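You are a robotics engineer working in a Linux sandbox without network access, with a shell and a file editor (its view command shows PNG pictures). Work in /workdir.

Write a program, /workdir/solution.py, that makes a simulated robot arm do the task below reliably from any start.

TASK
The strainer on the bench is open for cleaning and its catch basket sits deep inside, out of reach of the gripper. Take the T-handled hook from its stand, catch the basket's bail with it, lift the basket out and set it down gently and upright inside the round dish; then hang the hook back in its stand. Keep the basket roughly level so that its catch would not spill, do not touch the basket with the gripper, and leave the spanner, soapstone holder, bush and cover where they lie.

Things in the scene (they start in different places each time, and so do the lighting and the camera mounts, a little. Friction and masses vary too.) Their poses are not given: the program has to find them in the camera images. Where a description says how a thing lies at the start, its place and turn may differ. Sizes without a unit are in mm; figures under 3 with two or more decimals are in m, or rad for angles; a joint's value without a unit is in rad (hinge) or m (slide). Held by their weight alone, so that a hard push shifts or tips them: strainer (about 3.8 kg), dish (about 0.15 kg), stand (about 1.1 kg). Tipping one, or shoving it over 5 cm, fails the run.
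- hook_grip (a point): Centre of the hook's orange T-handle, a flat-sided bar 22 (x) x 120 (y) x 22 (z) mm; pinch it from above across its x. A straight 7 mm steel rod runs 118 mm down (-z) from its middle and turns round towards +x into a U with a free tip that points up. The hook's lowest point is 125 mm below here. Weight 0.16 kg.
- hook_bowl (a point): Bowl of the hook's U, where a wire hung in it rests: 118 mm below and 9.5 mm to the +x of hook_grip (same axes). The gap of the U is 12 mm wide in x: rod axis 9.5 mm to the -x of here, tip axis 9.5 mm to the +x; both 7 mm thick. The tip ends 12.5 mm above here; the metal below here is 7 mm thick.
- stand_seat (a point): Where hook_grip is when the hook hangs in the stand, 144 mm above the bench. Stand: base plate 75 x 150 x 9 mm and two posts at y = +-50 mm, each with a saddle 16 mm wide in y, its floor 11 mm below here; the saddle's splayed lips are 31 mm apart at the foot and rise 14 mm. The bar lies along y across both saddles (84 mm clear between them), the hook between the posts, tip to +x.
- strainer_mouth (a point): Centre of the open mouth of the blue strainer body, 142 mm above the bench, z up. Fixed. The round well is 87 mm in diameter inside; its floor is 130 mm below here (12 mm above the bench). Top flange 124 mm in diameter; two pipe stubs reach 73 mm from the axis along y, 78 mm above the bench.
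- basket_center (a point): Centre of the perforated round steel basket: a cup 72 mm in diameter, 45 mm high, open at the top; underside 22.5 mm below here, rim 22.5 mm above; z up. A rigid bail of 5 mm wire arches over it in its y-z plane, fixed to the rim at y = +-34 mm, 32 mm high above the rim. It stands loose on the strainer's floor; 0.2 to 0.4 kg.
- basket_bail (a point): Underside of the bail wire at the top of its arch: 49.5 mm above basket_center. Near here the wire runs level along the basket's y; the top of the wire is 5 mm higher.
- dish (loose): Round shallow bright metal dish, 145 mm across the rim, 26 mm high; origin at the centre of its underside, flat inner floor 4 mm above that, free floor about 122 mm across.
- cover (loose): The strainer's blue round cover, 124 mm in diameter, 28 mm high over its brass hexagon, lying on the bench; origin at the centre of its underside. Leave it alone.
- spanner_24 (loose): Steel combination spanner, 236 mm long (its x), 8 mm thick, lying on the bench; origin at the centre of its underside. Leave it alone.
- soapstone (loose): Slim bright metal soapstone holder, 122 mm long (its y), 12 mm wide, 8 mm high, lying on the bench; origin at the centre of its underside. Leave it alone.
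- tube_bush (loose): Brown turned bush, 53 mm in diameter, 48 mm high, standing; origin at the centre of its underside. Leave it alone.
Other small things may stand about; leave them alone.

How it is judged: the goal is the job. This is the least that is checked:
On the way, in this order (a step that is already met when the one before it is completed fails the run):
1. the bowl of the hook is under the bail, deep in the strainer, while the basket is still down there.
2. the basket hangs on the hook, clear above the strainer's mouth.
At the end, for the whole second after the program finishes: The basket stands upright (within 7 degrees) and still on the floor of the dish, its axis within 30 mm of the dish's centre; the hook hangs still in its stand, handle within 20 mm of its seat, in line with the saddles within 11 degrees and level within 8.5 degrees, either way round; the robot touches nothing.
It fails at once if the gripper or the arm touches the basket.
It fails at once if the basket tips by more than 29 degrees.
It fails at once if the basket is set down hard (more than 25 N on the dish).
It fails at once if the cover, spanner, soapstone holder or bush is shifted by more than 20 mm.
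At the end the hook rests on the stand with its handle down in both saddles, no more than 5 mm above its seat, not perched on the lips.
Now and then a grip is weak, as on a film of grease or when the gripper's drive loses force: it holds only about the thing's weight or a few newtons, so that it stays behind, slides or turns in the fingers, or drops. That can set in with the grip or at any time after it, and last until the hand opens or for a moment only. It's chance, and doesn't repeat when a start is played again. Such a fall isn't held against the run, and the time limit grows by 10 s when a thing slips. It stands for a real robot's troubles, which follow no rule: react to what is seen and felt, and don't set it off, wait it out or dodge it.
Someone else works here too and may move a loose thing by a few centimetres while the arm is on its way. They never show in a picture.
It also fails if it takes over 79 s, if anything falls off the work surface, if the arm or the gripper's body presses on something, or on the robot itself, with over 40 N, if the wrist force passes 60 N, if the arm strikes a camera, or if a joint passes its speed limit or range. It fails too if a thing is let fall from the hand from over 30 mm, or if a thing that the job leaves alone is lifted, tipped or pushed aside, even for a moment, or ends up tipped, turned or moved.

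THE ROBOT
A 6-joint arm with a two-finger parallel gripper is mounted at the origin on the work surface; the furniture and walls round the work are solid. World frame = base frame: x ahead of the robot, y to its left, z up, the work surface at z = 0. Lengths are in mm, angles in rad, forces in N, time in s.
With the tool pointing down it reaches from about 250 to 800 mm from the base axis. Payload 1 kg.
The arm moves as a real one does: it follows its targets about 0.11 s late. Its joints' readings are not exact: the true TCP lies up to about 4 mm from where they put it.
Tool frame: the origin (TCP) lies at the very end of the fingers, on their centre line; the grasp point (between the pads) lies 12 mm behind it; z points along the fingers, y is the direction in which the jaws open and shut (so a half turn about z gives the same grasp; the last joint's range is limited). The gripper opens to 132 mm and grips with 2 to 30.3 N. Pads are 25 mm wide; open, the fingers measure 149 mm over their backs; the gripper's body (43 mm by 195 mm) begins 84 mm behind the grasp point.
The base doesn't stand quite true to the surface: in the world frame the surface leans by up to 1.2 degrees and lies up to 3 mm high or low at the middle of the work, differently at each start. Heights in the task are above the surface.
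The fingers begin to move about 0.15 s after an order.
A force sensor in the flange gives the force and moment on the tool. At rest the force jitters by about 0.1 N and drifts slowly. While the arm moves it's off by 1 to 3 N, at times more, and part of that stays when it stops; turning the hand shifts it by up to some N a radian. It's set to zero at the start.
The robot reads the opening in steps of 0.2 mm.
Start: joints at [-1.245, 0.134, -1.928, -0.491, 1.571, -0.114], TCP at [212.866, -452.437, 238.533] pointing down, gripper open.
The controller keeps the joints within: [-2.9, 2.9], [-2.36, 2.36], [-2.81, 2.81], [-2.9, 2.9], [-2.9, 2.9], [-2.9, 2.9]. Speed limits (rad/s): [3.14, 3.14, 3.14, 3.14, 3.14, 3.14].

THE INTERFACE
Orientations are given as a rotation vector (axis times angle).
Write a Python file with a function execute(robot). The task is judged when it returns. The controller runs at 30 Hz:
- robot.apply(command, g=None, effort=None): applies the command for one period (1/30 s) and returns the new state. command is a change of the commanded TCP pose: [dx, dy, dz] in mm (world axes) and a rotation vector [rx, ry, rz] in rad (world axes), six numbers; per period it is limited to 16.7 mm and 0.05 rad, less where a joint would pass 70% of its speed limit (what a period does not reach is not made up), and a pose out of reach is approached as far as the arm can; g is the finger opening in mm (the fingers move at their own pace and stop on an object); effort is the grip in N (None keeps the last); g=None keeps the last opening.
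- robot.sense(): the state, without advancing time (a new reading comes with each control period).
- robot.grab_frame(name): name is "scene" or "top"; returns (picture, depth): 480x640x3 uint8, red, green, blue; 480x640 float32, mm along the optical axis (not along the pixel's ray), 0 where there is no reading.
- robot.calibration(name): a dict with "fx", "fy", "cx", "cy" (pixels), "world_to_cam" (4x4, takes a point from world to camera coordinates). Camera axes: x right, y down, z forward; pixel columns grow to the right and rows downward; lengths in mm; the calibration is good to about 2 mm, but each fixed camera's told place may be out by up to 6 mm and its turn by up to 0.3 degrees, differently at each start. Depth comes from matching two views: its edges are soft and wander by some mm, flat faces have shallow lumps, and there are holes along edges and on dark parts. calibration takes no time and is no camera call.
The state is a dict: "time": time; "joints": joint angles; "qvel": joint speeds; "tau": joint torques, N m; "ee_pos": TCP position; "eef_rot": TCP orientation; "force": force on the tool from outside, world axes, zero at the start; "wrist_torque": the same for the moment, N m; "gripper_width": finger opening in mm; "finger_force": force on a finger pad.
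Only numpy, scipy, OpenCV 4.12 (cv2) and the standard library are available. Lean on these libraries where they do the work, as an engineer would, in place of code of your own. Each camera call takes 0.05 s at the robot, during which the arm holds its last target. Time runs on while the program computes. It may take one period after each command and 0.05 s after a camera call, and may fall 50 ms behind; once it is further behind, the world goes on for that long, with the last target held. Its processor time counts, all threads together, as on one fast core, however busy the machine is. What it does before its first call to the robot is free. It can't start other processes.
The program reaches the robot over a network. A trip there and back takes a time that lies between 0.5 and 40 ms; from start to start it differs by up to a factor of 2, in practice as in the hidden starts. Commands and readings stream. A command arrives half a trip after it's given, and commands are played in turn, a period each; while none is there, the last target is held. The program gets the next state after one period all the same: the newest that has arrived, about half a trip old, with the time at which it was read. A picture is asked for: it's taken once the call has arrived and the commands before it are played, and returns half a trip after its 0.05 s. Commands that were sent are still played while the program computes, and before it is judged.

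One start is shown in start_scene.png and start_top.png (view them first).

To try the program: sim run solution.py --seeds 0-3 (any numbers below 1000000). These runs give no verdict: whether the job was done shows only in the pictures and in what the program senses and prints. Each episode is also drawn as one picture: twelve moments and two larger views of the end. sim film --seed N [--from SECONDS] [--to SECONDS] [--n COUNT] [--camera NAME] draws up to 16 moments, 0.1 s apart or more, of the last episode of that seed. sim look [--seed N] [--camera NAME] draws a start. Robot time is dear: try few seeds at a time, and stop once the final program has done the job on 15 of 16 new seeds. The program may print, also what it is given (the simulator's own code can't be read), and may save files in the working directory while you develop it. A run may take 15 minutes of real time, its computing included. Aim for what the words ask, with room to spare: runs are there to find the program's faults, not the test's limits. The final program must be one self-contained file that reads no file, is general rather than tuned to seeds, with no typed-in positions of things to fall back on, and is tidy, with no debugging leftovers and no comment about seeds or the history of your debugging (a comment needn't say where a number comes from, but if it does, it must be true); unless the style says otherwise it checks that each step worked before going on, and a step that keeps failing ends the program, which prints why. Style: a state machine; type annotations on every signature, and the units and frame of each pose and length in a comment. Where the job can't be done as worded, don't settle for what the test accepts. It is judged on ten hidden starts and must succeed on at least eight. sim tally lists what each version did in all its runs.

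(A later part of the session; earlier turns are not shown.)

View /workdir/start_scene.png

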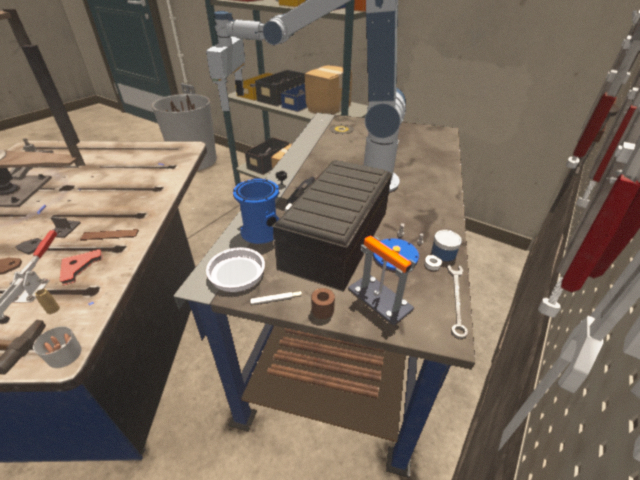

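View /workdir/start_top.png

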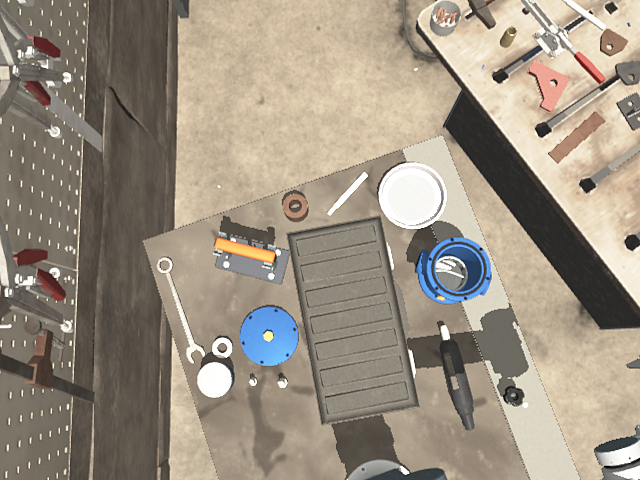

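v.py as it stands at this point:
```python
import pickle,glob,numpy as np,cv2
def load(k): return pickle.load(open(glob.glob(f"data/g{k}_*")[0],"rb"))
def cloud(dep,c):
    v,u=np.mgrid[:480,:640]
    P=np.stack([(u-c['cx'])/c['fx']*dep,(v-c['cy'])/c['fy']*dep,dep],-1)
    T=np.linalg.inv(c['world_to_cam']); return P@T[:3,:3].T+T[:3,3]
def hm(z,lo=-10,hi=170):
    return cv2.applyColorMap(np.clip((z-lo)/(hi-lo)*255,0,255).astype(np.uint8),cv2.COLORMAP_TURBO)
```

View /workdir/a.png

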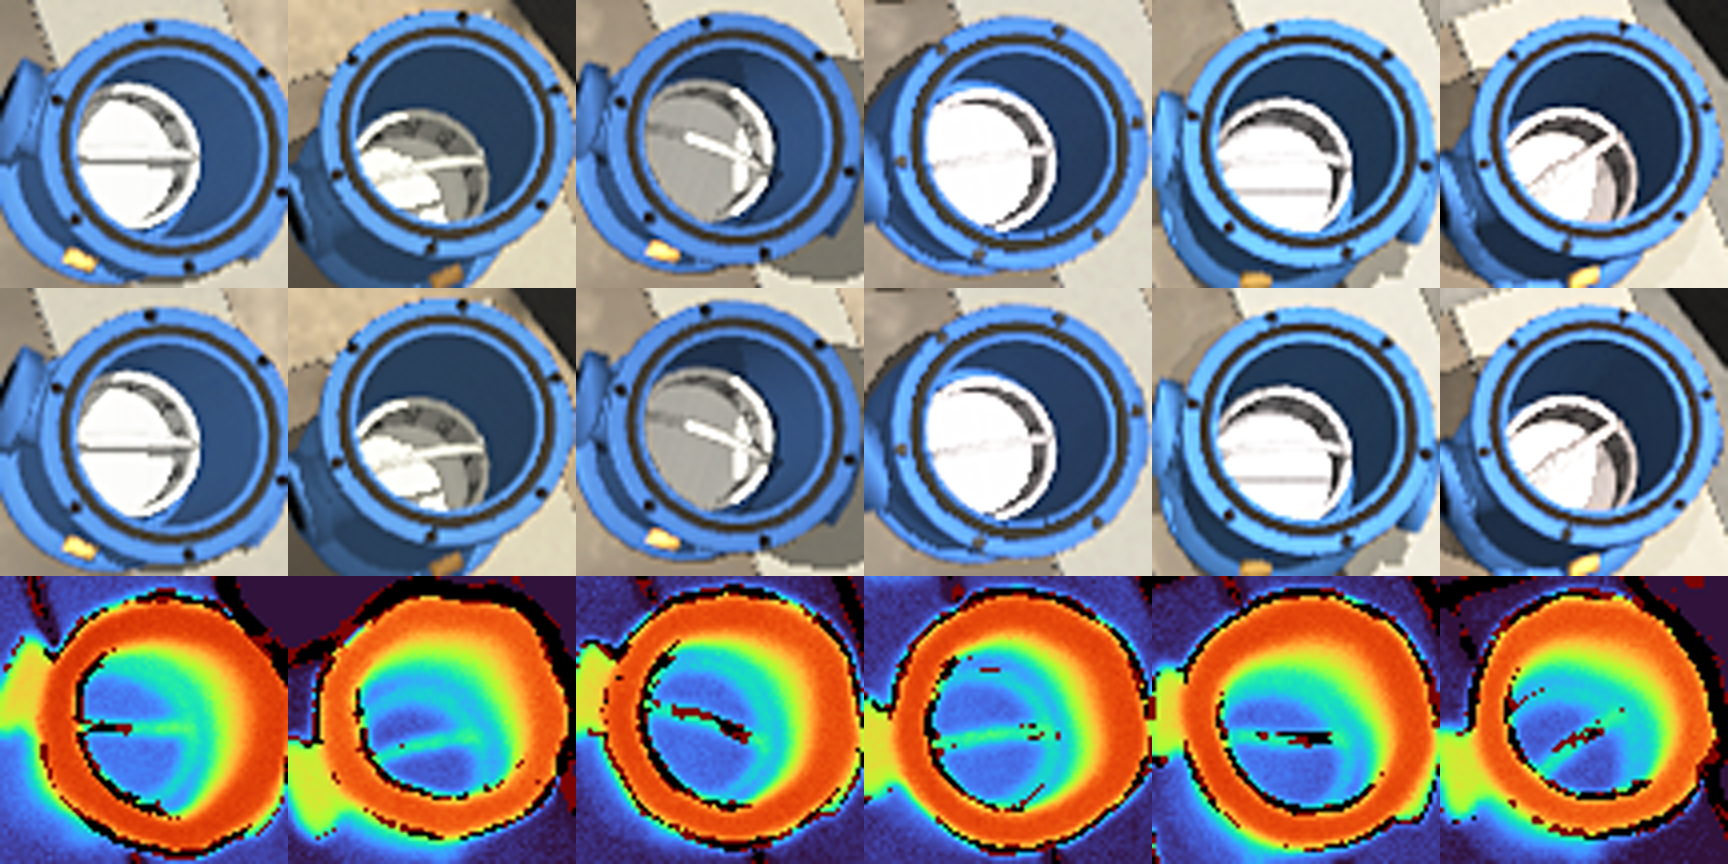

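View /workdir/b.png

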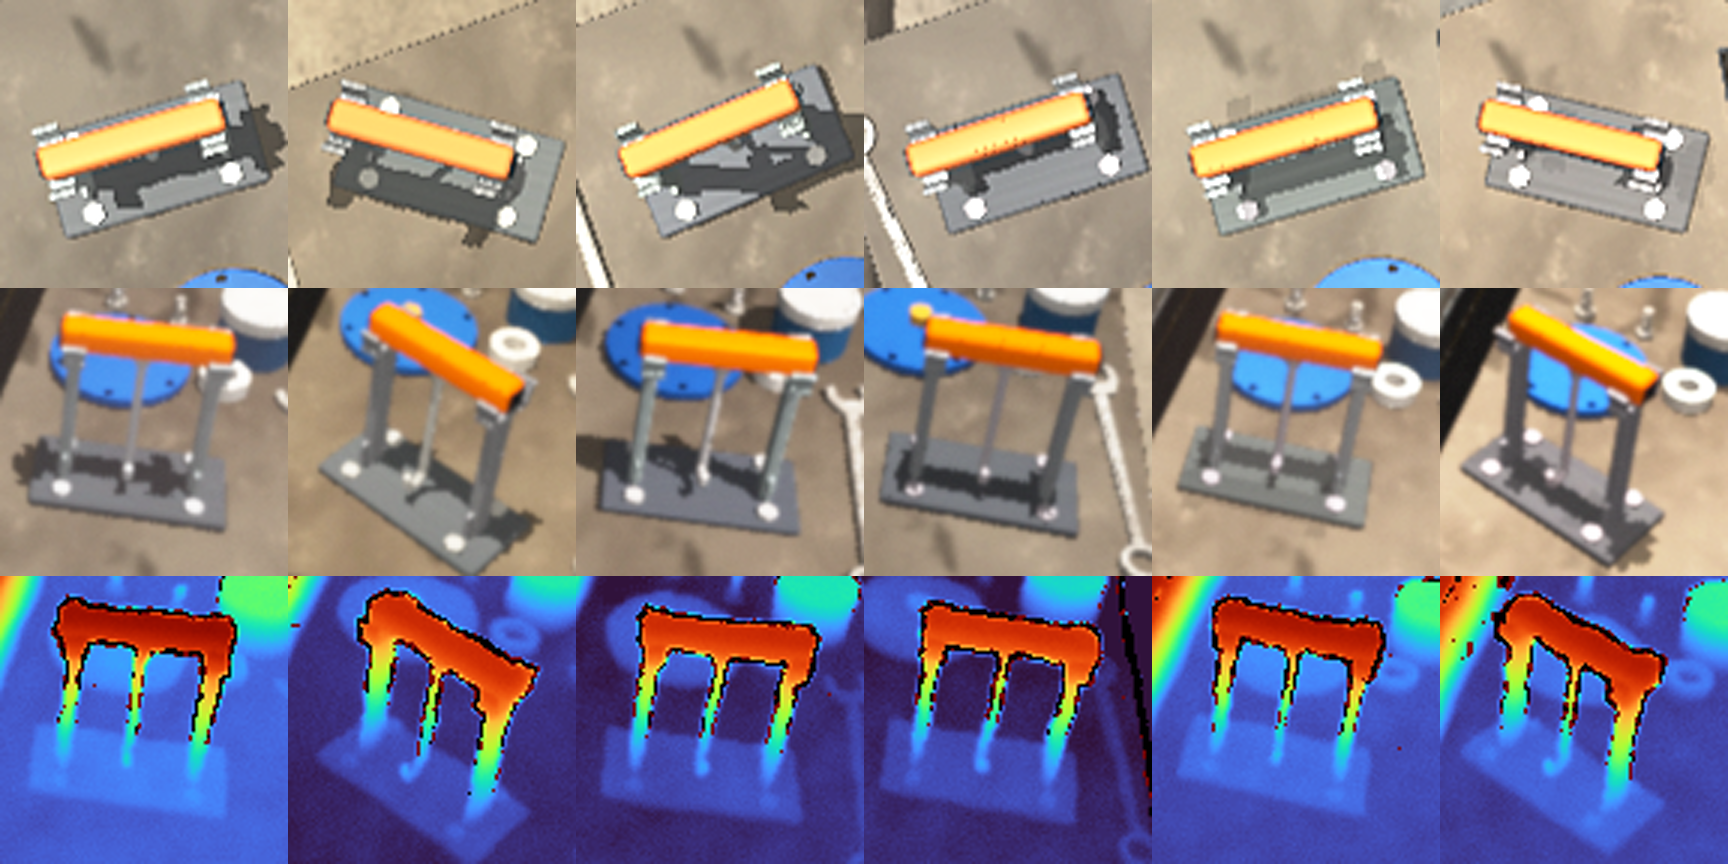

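```bash
cd /workdir; cat > t1.py <<'E'
from v import *
np.set_printoptions(precision=2,suppress=True)
rows=[]
for k in range(6):
    d=load(k); 
    for n in ('top','scene'):
        img=d[n][0][0]; dep=d[n][0][1]; P=cloud(dep,d[n+'_cal'])
        r=np.hypot(P[...,0],P[...,1])
        m=(dep>0)&(abs(P[...,2])<25)&(r>200)&(r<750)&(P[...,0]>0)&(abs(P[...,1])<400)
        Q=P[m]; A=np.c_[Q[:,:2],np.ones(len(Q))]; w=np.ones(len(Q),bool)
        for t in (15,8,5,4,3,3):
            c=np.linalg.lstsq(A[w],Q[w,2],rcond=None)[0]; w=abs(A@c-Q[:,2])<t
        H=P[...,2]-P[...,0]*c[0]-P[...,1]*c[1]-c[2]
        hsv=cv2.cvtColor(img,cv2.COLOR_RGB2HSV)
        o=(hsv[...,0]>5)&(hsv[...,0]<28)&(hsv[...,1]>120)&(hsv[...,2]>150)&(H>125)&(H<170)&(r<800)&(dep>0)
        b=(hsv[...,0]>95)&(hsv[...,0]<120)&(hsv[...,1]>100)&(H>134)&(H<150)&(r<800)&(r>300)&(dep>0)
        print(k,n,np.degrees(c[:2]),'z',c@[500,0,1],'sd',(A@c-Q[:,2])[w].std().round(2),'handle',P[o].mean(0),np.percentile(H[o],[25,50,75]),np.median(hsv[o],0),'str',P[b].mean(0),np.percentile(H[b],[50]), 'tempnoise',np.std((d[n][0][1]-d[n][1][1])[m&(d[n][1][1]>0)]))
        if k<3:
            h=hm(H,-6,6); h[dep==0]=0; rows.append(h)
cv2.imwrite('a.png',np.vstack([np.hstack(rows[0::2]),np.hstack(rows[1::2])]))
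E
python3 t1.py
```

View /workdir/a.png

```text
0 top [0.07 0.66] z 4.188648703000781 sd 1.66 handle [466.68 286.18 153.62] [140.15 148.36 152.23] [ 24. 132. 255.] str [ 463.66 -170.18  141.49] [139.34] tempnoise 5.362869
0 scene [-0.24  0.85] z 4.799338557940004 sd 1.38 handle [463.12 294.05 157.71] [144.43 150.27 153.55] [ 17. 250. 253.] str [ 464.37 -157.66  142.1 ] [139.78] tempnoise 3.4958024
1 top [-0.99  0.22] z -2.7835133271969257 sd 1.64 handle [506.41 322.7  147.01] [145.65 150.76 153.32] [ 23. 140. 255.] str [661.59 -96.61 133.59] [139.54] tempnoise 5.0120163
1 scene [-0.89  0.16] z -4.872833382911263 sd 1.35 handle [521.58 318.52 144.58] [145.19 150.97 153.84] [ 19. 255. 255.] str [678.9  -93.02 132.01] [140.36] tempnoise 3.6383216
2 top [0.5  0.93] z 0.23734032576398345 sd 1.65 handle [474.14 311.56 154.53] [147.82 151.09 153.35] [ 25. 129. 255.] str [ 445.89 -152.73  137.3 ] [139.96] tempnoise 4.9481993
2 scene [0.32 1.08] z -10.236195065523972 sd 1.4 handle [471.72 317.73 143.79] [144.33 150.54 153.49] [ 20. 255. 255.] str [ 450.19 -139.33  125.95] [139.6] tempnoise 3.5566232
3 top [1.19 0.13] z 0.7091015853854579 sd 1.66 handle [469.04 338.74 145.7 ] [139.32 146.71 151.68] [ 21. 141. 255.] str [ 443.22 -151.95  138.73] [139.4] tempnoise 5.049722
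3 scene [1.27 0.17] z -5.79038712859793 sd 1.41 handle [474.6  341.25 143.26] [145.16 150.7  153.84] [ 16. 255. 253.] str [ 455.04 -133.43  132.99] [140.82] tempnoise 3.5664883
4 top [-0.83 -0.18] z -0.5860225985900662 sd 1.66 handle [461.06 283.34 148.19] [144.56 151.67 154.84] [ 26. 135. 255.] str [611.24 -85.26 137.88] [139.86] tempnoise 5.060253
4 scene [-0.82 -0.2 ] z 4.726997006934337 sd 1.35 handle [466.43 279.13 153.72] [146.22 151.08 154.22] [ 19. 255. 254.] str [620.48 -81.87 143.61] [141.02] tempnoise 4.128641
5 top [0.   1.01] z -4.0424726207236965 sd 1.65 handle [475.36 277.64 149.29] [145.   150.97 153.88] [ 26. 131. 255.] str [ 636.3  -116.21  133.94] [139.91] tempnoise 4.90884
5 scene [-0.08  0.91] z -3.162902491543049 sd 1.35 handle [482.64 274.45 151.36] [146.68 151.79 154.43] [ 19. 255. 255.] str [ 647.44 -111.09  134.91] [140.64] tempnoise 3.4975235
```

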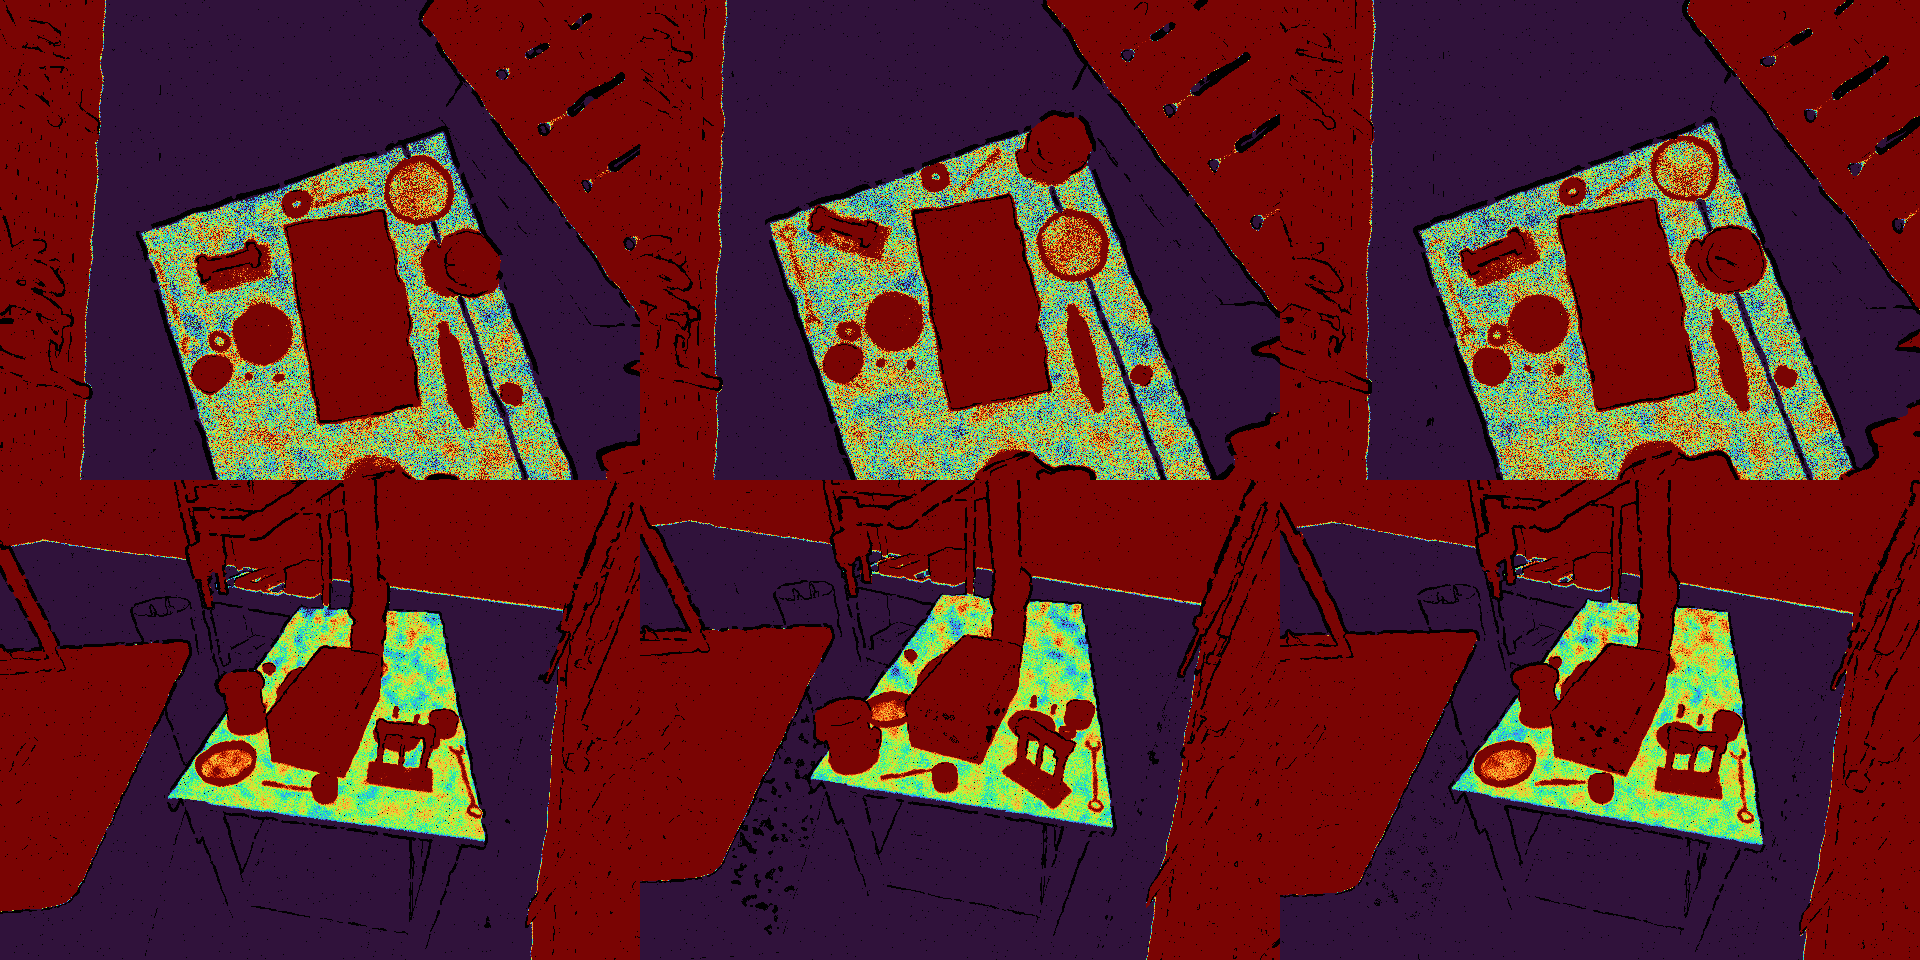

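```bash
cd /workdir; cat > g2.py <<'E'
import numpy as np, pickle
from scipy.spatial.transform import Rotation as Ro
def execute(robot):
    s=robot.sense(); p=s['ee_pos'].copy(); R=Ro.from_rotvec(s['eef_rot']); out=[]
    def go(q,yaw,T,g):
        nonlocal p,R
        R1=Ro.from_euler('z',yaw,degrees=True)*Ro.from_euler('x',np.pi)
        dr=(R1*R.inv()).as_rotvec(); dp=np.array(q)-p; n=int(T*30); u=np.linspace(0,1,n+1); w=np.diff(u**3*(10-15*u+6*u*u))
        for a in w: s=robot.apply(np.r_[dp*a,dr*a],g)
        for _ in range(15): s=robot.apply(np.zeros(6),g)
        p=np.array(q,float);R=R1
        d={n:[robot.grab_frame(n) for _ in range(2)] for n in('top','scene')}
        for n in('top','scene'): d[n+'_cal']=robot.calibration(n)
        d['s']=s; out.append(d); print(q,s['ee_pos'].round(1),s['joints'].round(2),s['force'].round(2),s['gripper_width'],np.degrees((Ro.from_rotvec(s['eef_rot'])*R.inv()).as_rotvec()).round(2))
    go([300,-400,320],-70,1.2,70)
    go([470,290,300],-75,2.5,70)
    go([470,290,200],-75,1.2,70)
    go([470,290,200],-75,.5,0)
    go([470,290,200],-75,.5,130)
    go([470,290,320],-75,1,22)
    go([690,-100,360],-90,2,22)
    go([450,-160,280],-90,2,22)
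    pickle.dump(out,open('data/hand.pkl','wb'))
E
sim run g2.py --seeds 0; ls pics
python3 - <<'E'
from v import *
O=pickle.load(open('data/hand.pkl','rb'))
rows=[[],[],[],[]]
for d in [O[i] for i in (2,3,4,6,7)]:
    for j,n in enumerate(('top','scene')):
        c=d[n+'_cal']; q=c['world_to_cam']@np.r_[d['s']['ee_pos']+[0,0,50],1]; u=int(c['fx']*q[0]/q[2]+c['cx']); v=int(c['fy']*q[1]/q[2]+c['cy'])
        z=lambda a:cv2.resize(cv2.getRectSubPix(np.ascontiguousarray(a),(150,150),(u,v)),None,fx=2.4,fy=2.4,interpolation=cv2.INTER_CUBIC)
        rows[2*j].append(z(d[n][0][0][...,::-1])); dep=d[n][0][1]; h=hm(cloud(dep,c)[...,2]-d['s']['ee_pos'][2],-60,200); h[dep==0]=0; rows[2*j+1].append(z(h))
cv2.imwrite('a.png',np.vstack([np.hstack(r) for r in rows]))
E
```

View /workdir/a.png

```text
seed 0: stopped at 16.58 s: the program stopped with an error, or used up its computing time (16.58 s)
  peaks (forces smoothed over 0.04 s; joint_speed as a share of its limit): {'wrist_N': 1.16, 'joint_speed': 0.43}
  printed:
    Traceback (most recent call last):
      File "/workdir/g2.py", line 23, in execute
        pickle.dump(out,open('data/hand.pkl','wb'))
        ~~~~~~~~~~~^^^^^^^^^^^^^^^^^^^^^^^^^^^^^^^^
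    OSError: [Errno 27] File too large
    [300, -400, 320] [ 300.  -400.1  320.1] [-1.04  0.05 -1.76 -0.24  1.57  0.18] [ 0.89 -0.21 -0.34] 70.056 [-0.04 -0.   -0.02]
    [470, 290, 300] [467.7 280.1 300.8] [ 0.44  0.19 -1.66 -0.28  1.57  1.75] [ 1.  -0.5 -0.7] 70.056 [-0.08 -0.02 -0.03]
    [470, 290, 200] [467.6 280.4 200.8] [ 0.44  0.3  -1.84 -0.58  1.57  1.75] [ 1.07  0.41 -0.4 ] 70.056 [-0.09 -0.02  0.01]
    [470, 290, 200] [467.6 280.4 200.8] [ 0.44  0.3  -1.84 -0.58  1.57  1.75] [ 0.72  0.14 -0.27] 0.504 [-0.09 -0.01  0.01]
    [470, 290, 200] [467.6 280.4 200.8] [ 0.44  0.3  -1.84 -0.58  1.57  1.75] [ 0.8   0.35 -0.2 ] 130.03199999999998 [-0.08 -0.02  0.01]
    [470, 290, 320] [467.6 280.4 320.4] [ 0.44  0.17 -1.62 -0.22  1.57  1.75] [ 0.92  0.27 -0.2 ] 22.008 [-0.1   0.02  0.02]
    [690, -100, 360] [ 687.5 -110.3  361. ] [-0.24  0.61 -0.88  0.08  1.57  1.33] [ 2.24 -1.44 -0.12] 22.008 [-0.09 -0.01 -0.05]
    [450, -160, 280] [ 447.8 -169.7  280.7] [-0.48  0.03 -1.91 -0.36  1.57  1.09] [ 2.17 -0.65 -0.42] 22.008 [-0.09  0.02  0.01]
seed 0 drawn, picture: /workdir/pics/film_7_0.png
1 run
film_7_0.png
Traceback (most recent call last):
  File "<stdin>", line 2, in <module>
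_pickle.UnpicklingError: pickle data was truncated
```

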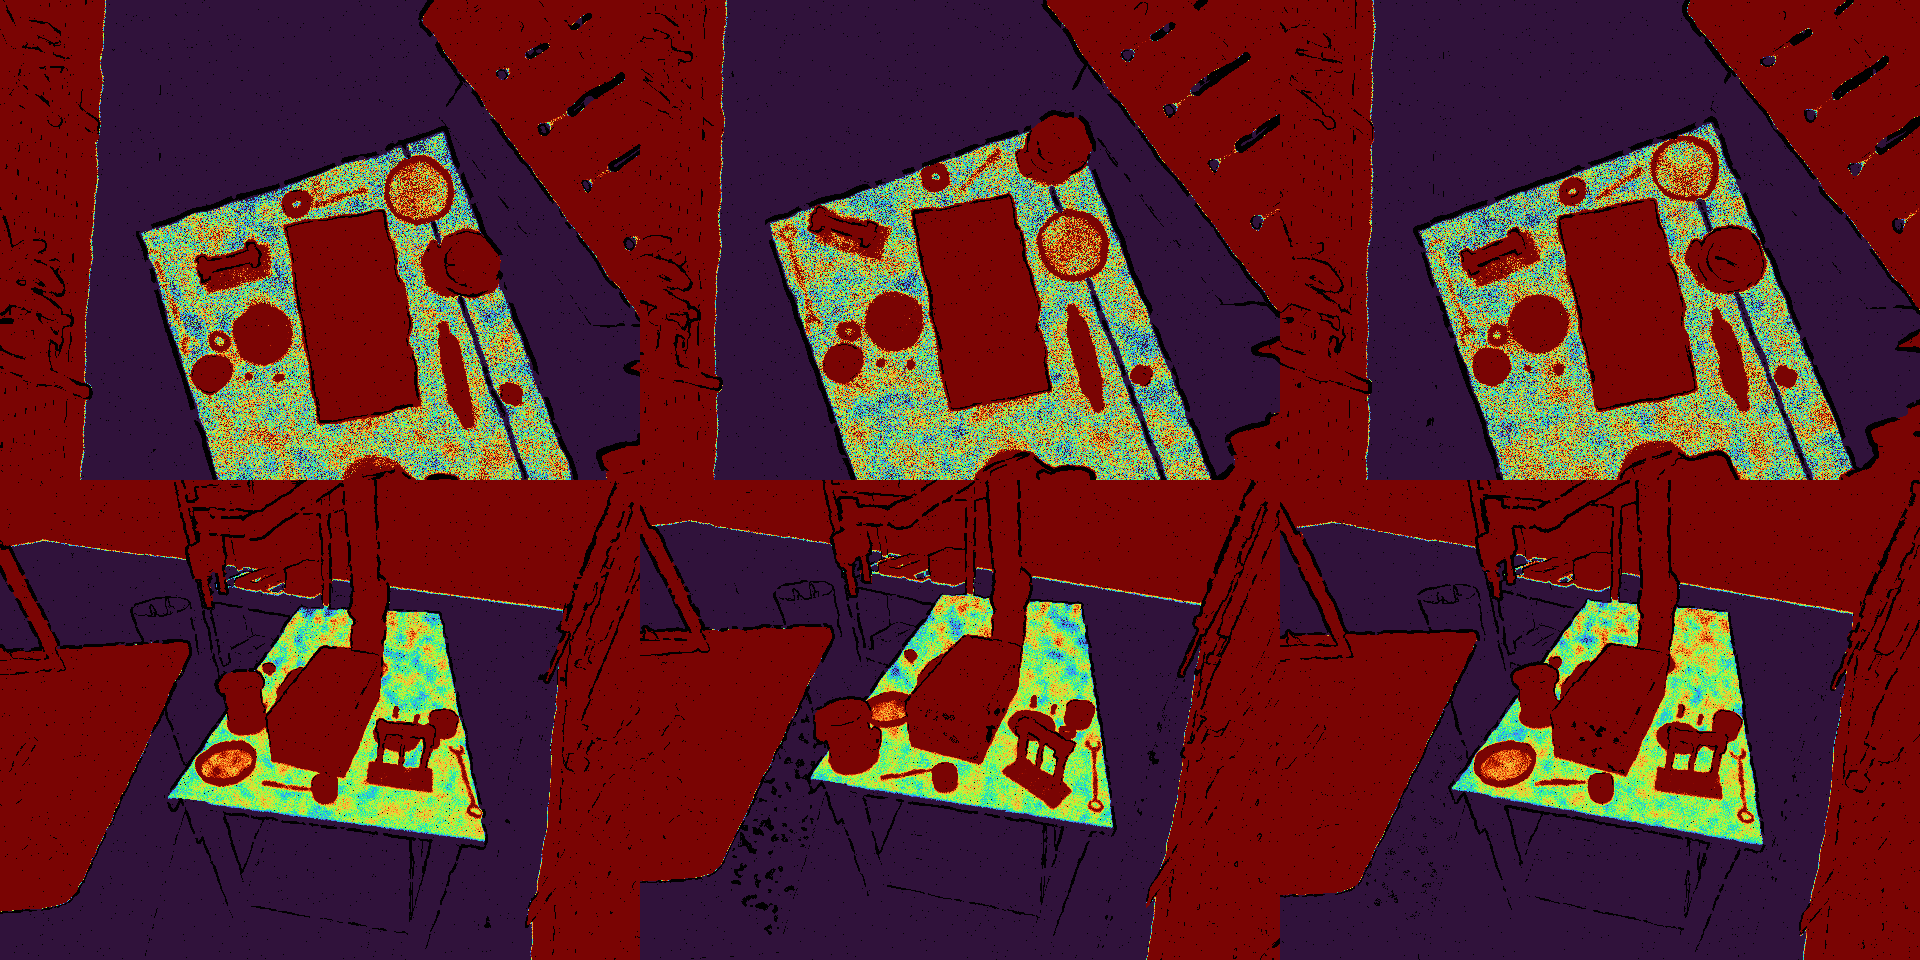

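```bash
cd /workdir; ls -l data/hand.pkl; sed -i "s#    pickle.dump(out.*#    for i,d in enumerate(out): pickle.dump(d,open(f'data/hand{i}.pkl','wb'))#; s/-75,2.5,70/-75,2.8,70/" g2.py; rm data/hand.pkl; sim run g2.py --seeds 0
cat > t2.py <<'E'
from v import *
O=[pickle.load(open(f'data/hand{i}.pkl','rb')) for i in range(8)]
rows=[[],[],[],[]]
for d in [O[i] for i in (2,3,4,6,7)]:
    for j,n in enumerate(('top','scene')):
        c=d[n+'_cal']; q=c['world_to_cam']@np.r_[d['s']['ee_pos']+[0,0,50],1]; u=int(c['fx']*q[0]/q[2]+c['cx']); v=int(c['fy']*q[1]/q[2]+c['cy'])
        z=lambda a:cv2.resize(cv2.getRectSubPix(np.ascontiguousarray(a),(150,150),(u,v)),None,fx=2.4,fy=2.4,interpolation=cv2.INTER_CUBIC)
        rows[2*j].append(z(d[n][0][0][...,::-1])); dep=d[n][0][1]; h=hm(cloud(dep,c)[...,2]-d['s']['ee_pos'][2],-60,200); h[dep==0]=0; rows[2*j+1].append(z(h))
cv2.imwrite('a.png',np.vstack([np.hstack(r) for r in rows]))
E
python3 t2.py
```

View /workdir/a.png

```text
-rw-r--r-- 1 agent agent 67108864 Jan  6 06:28 data/hand.pkl
seed 0: ran (18.26 s, 0.07 s of it while the program computed)
  peaks (forces smoothed over 0.04 s; joint_speed as a share of its limit): {'wrist_N': 1.18, 'joint_speed': 0.41}
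  printed:
    [300, -400, 320] [ 300.  -400.1  320.1] [-1.04  0.05 -1.76 -0.24  1.57  0.18] [ 0.89 -0.21 -0.34] 70.056 [-0.04 -0.   -0.02]
    [470, 290, 300] [470.1 289.5 300.5] [ 0.45  0.21 -1.64 -0.27  1.57  1.76] [ 0.47 -0.47 -0.46] 70.056 [-0.08 -0.02 -0.03]
    [470, 290, 200] [470.  289.9 200.5] [ 0.45  0.32 -1.82 -0.57  1.57  1.76] [ 0.7   0.3  -0.35] 70.056 [-0.09 -0.01  0.01]
    [470, 290, 200] [470.  289.9 200.5] [ 0.45  0.32 -1.82 -0.57  1.57  1.76] [ 0.92  0.05 -0.47] 0.504 [-0.08 -0.02  0.01]
    [470, 290, 200] [470.  289.9 200.5] [ 0.45  0.32 -1.82 -0.57  1.57  1.76] [ 0.78  0.44 -0.42] 130.03199999999998 [-0.08 -0.02  0.01]
    [470, 290, 320] [469.9 289.9 320.1] [ 0.45  0.19 -1.59 -0.21  1.57  1.76] [ 0.54 -0.37 -0.89] 22.008 [-0.1   0.02  0.01]
    [690, -100, 360] [ 689.9 -100.7  360.8] [-0.23  0.61 -0.87  0.09  1.57  1.35] [ 2.11 -0.93  0.39] 22.008 [-0.09 -0.01 -0.05]
    [450, -160, 280] [ 450.1 -160.2  280.5] [-0.46  0.02 -1.91 -0.36  1.57  1.11] [ 3.01 -0.81 -0.07] 22.008 [-0.09  0.01  0.01]
seed 0 drawn, picture: /workdir/pics/film_8_0.png
1 run
```

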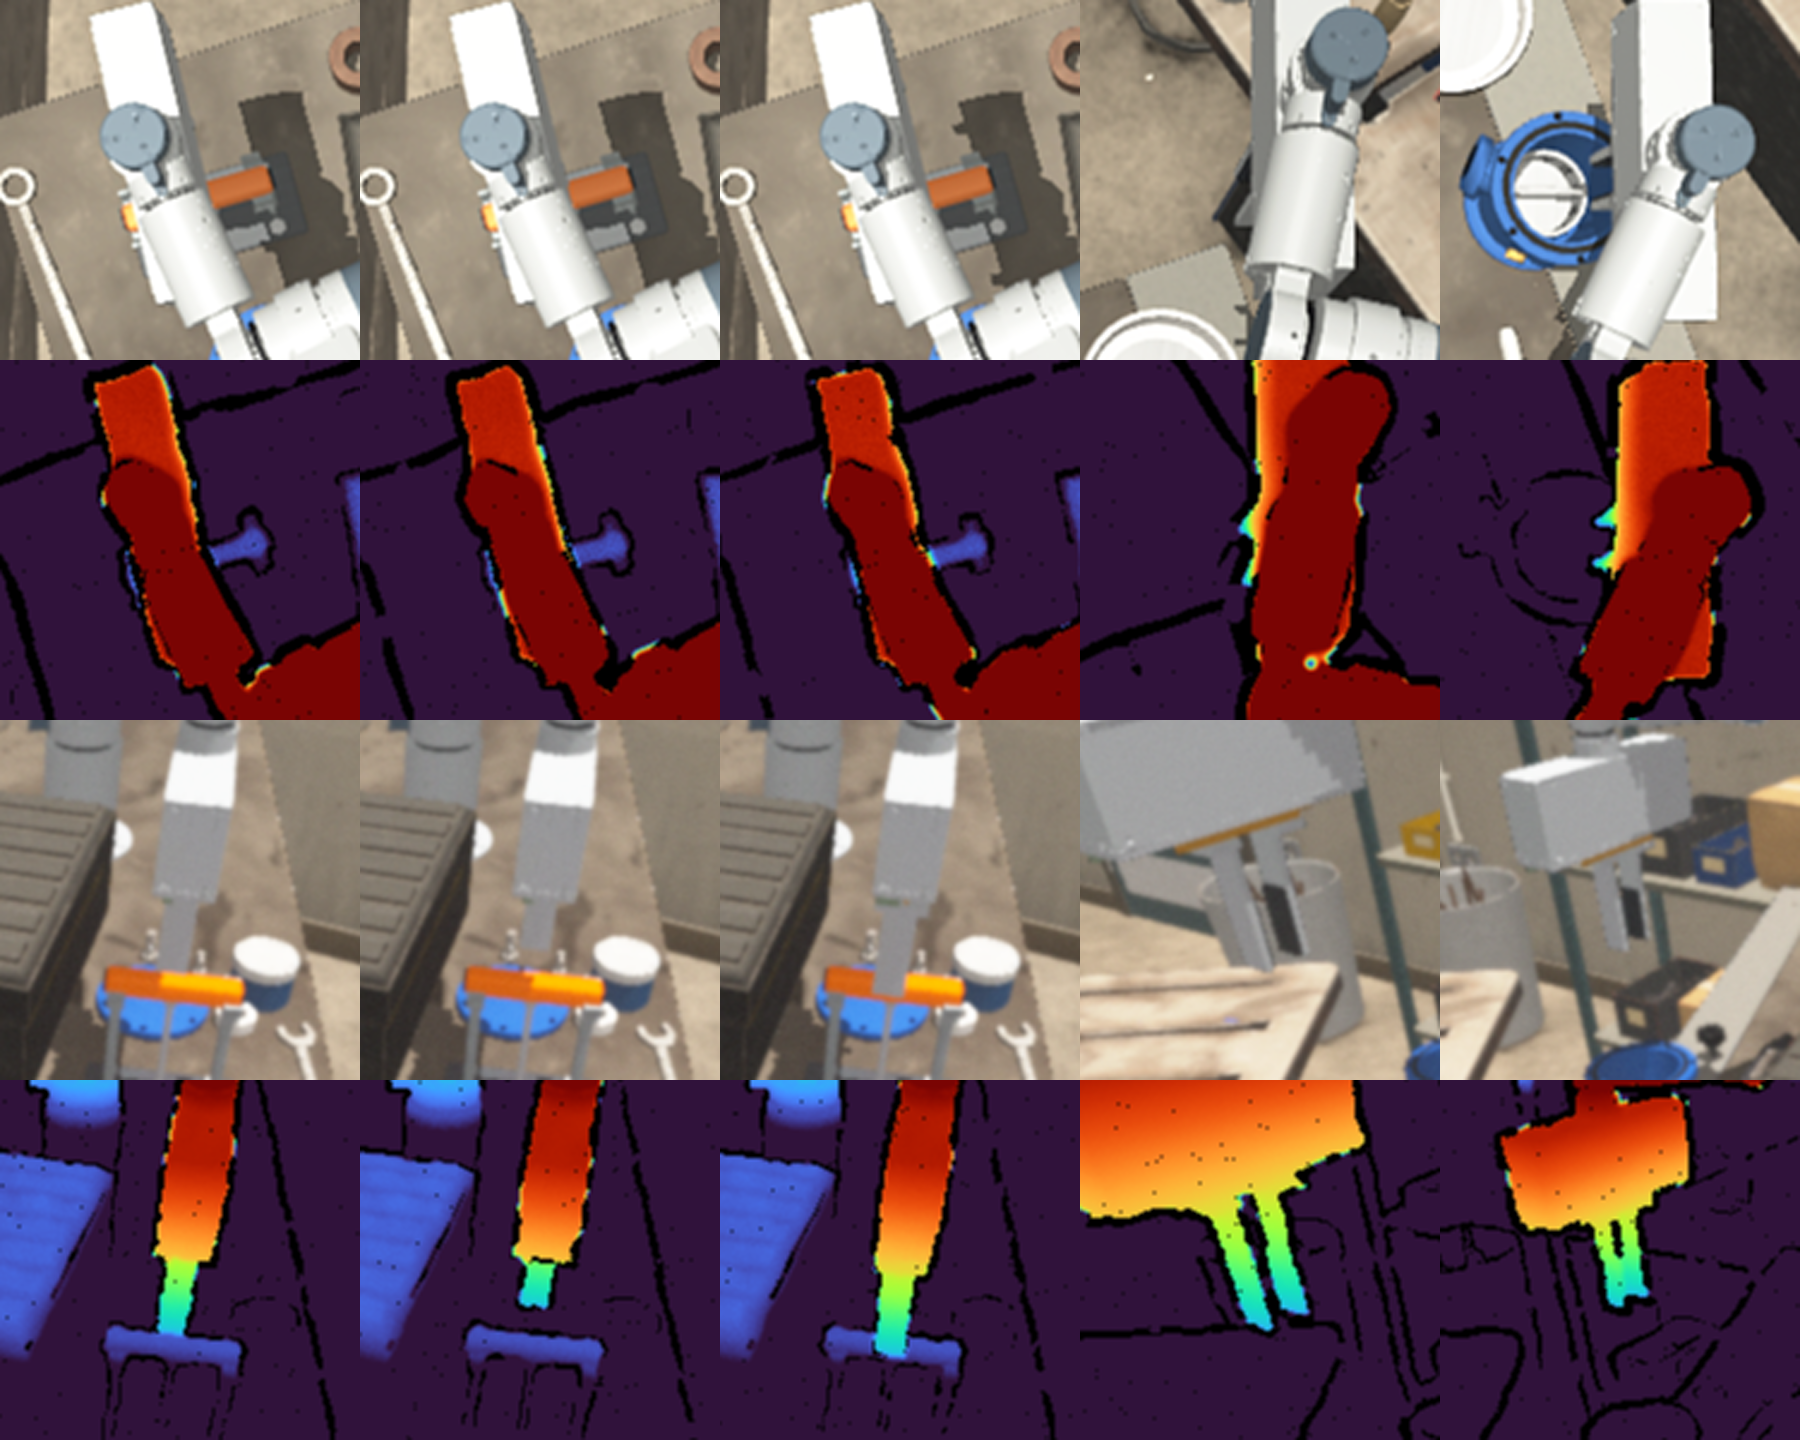

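```bash
cd /workdir; cat > t3.py <<'E'
from v import *
from scipy.spatial.transform import Rotation as Ro
O=[pickle.load(open(f'data/hand{i}.pkl','rb')) for i in range(8)]
rows=[]
for i in (0,1,2,6,7):
    d=O[i]; R=Ro.from_rotvec(d['s']['eef_rot']).as_matrix()
    im=np.full((600,720,3),255,np.uint8)
    for n,col in (('top',(255,0,0)),('scene',(0,0,255))):
        dep=d[n][0][1]; P=(cloud(dep,d[n+'_cal'])[dep>0]-d['s']['ee_pos'])@R
        P=P[(abs(P[:,0])<55)&(abs(P[:,1])<118)&(P[:,2]<15)&(P[:,2]>-260)]
        for x,y,z in P:
            im[int(540+2*z),int(240+2*y)]=col; im[int(540+2*z),int(600+2*x)]=col
        t=P[(P[:,2]>-190)&(P[:,2]<-165)&(abs(P[:,0])<12)&(P[:,1]<-45)&(P[:,1]>-85)]
        e=P[(P[:,2]>-160)&(P[:,2]<-110)&(abs(P[:,0])<12)&(P[:,1]<-85)]
        s=P[(P[:,2]>-160)&(P[:,2]<-110)&(abs(P[:,1])<80)&(P[:,0]<0)]
        print(i,n,[ (len(a),np.median(a[:,k]).round(1)) if len(a) else None for a,k in ((t,2),(e,1),(s,0))])
    cv2.rectangle(im,(240-195,540-2*96),(240+195,540-2*176),(0,160,0));cv2.rectangle(im,(600-43,540-2*96),(600+43,540-2*176),(0,160,0))
    rows.append(im)
rows.append(im*0)
cv2.imwrite('a.png',np.vstack([np.hstack(rows[:3]),np.hstack(rows[3:])]))
E
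python3 t3.py
```

View /workdir/a.png

View /workdir/pics/film_8_0.png

```text
0 top [None, None, None]
0 scene [(22, np.float64(-179.2)), (203, np.float64(-91.9)), (572, np.float64(-22.9))]
1 top [(449, np.float64(-180.3)), (11, np.float64(-108.0)), (31, np.float64(-21.3))]
1 scene [(128, np.float64(-182.5)), (557, np.float64(-96.2)), (10, np.float64(-18.9))]
2 top [(382, np.float64(-180.0)), (4, np.float64(-104.8)), (24, np.float64(-21.3))]
2 scene [(163, np.float64(-182.1)), (402, np.float64(-96.1)), (14, np.float64(-22.9))]
6 top [(466, np.float64(-179.5)), (11, np.float64(-108.6)), (409, np.float64(-16.9))]
6 scene [(100, np.float64(-179.4)), (369, np.float64(-94.3)), (3356, np.float64(-17.6))]
7 top [(457, np.float64(-179.5)), (11, np.float64(-102.3)), (416, np.float64(-19.2))]
7 scene [(54, np.float64(-180.0)), (212, np.float64(-93.8)), (1234, np.float64(-18.9))]
```

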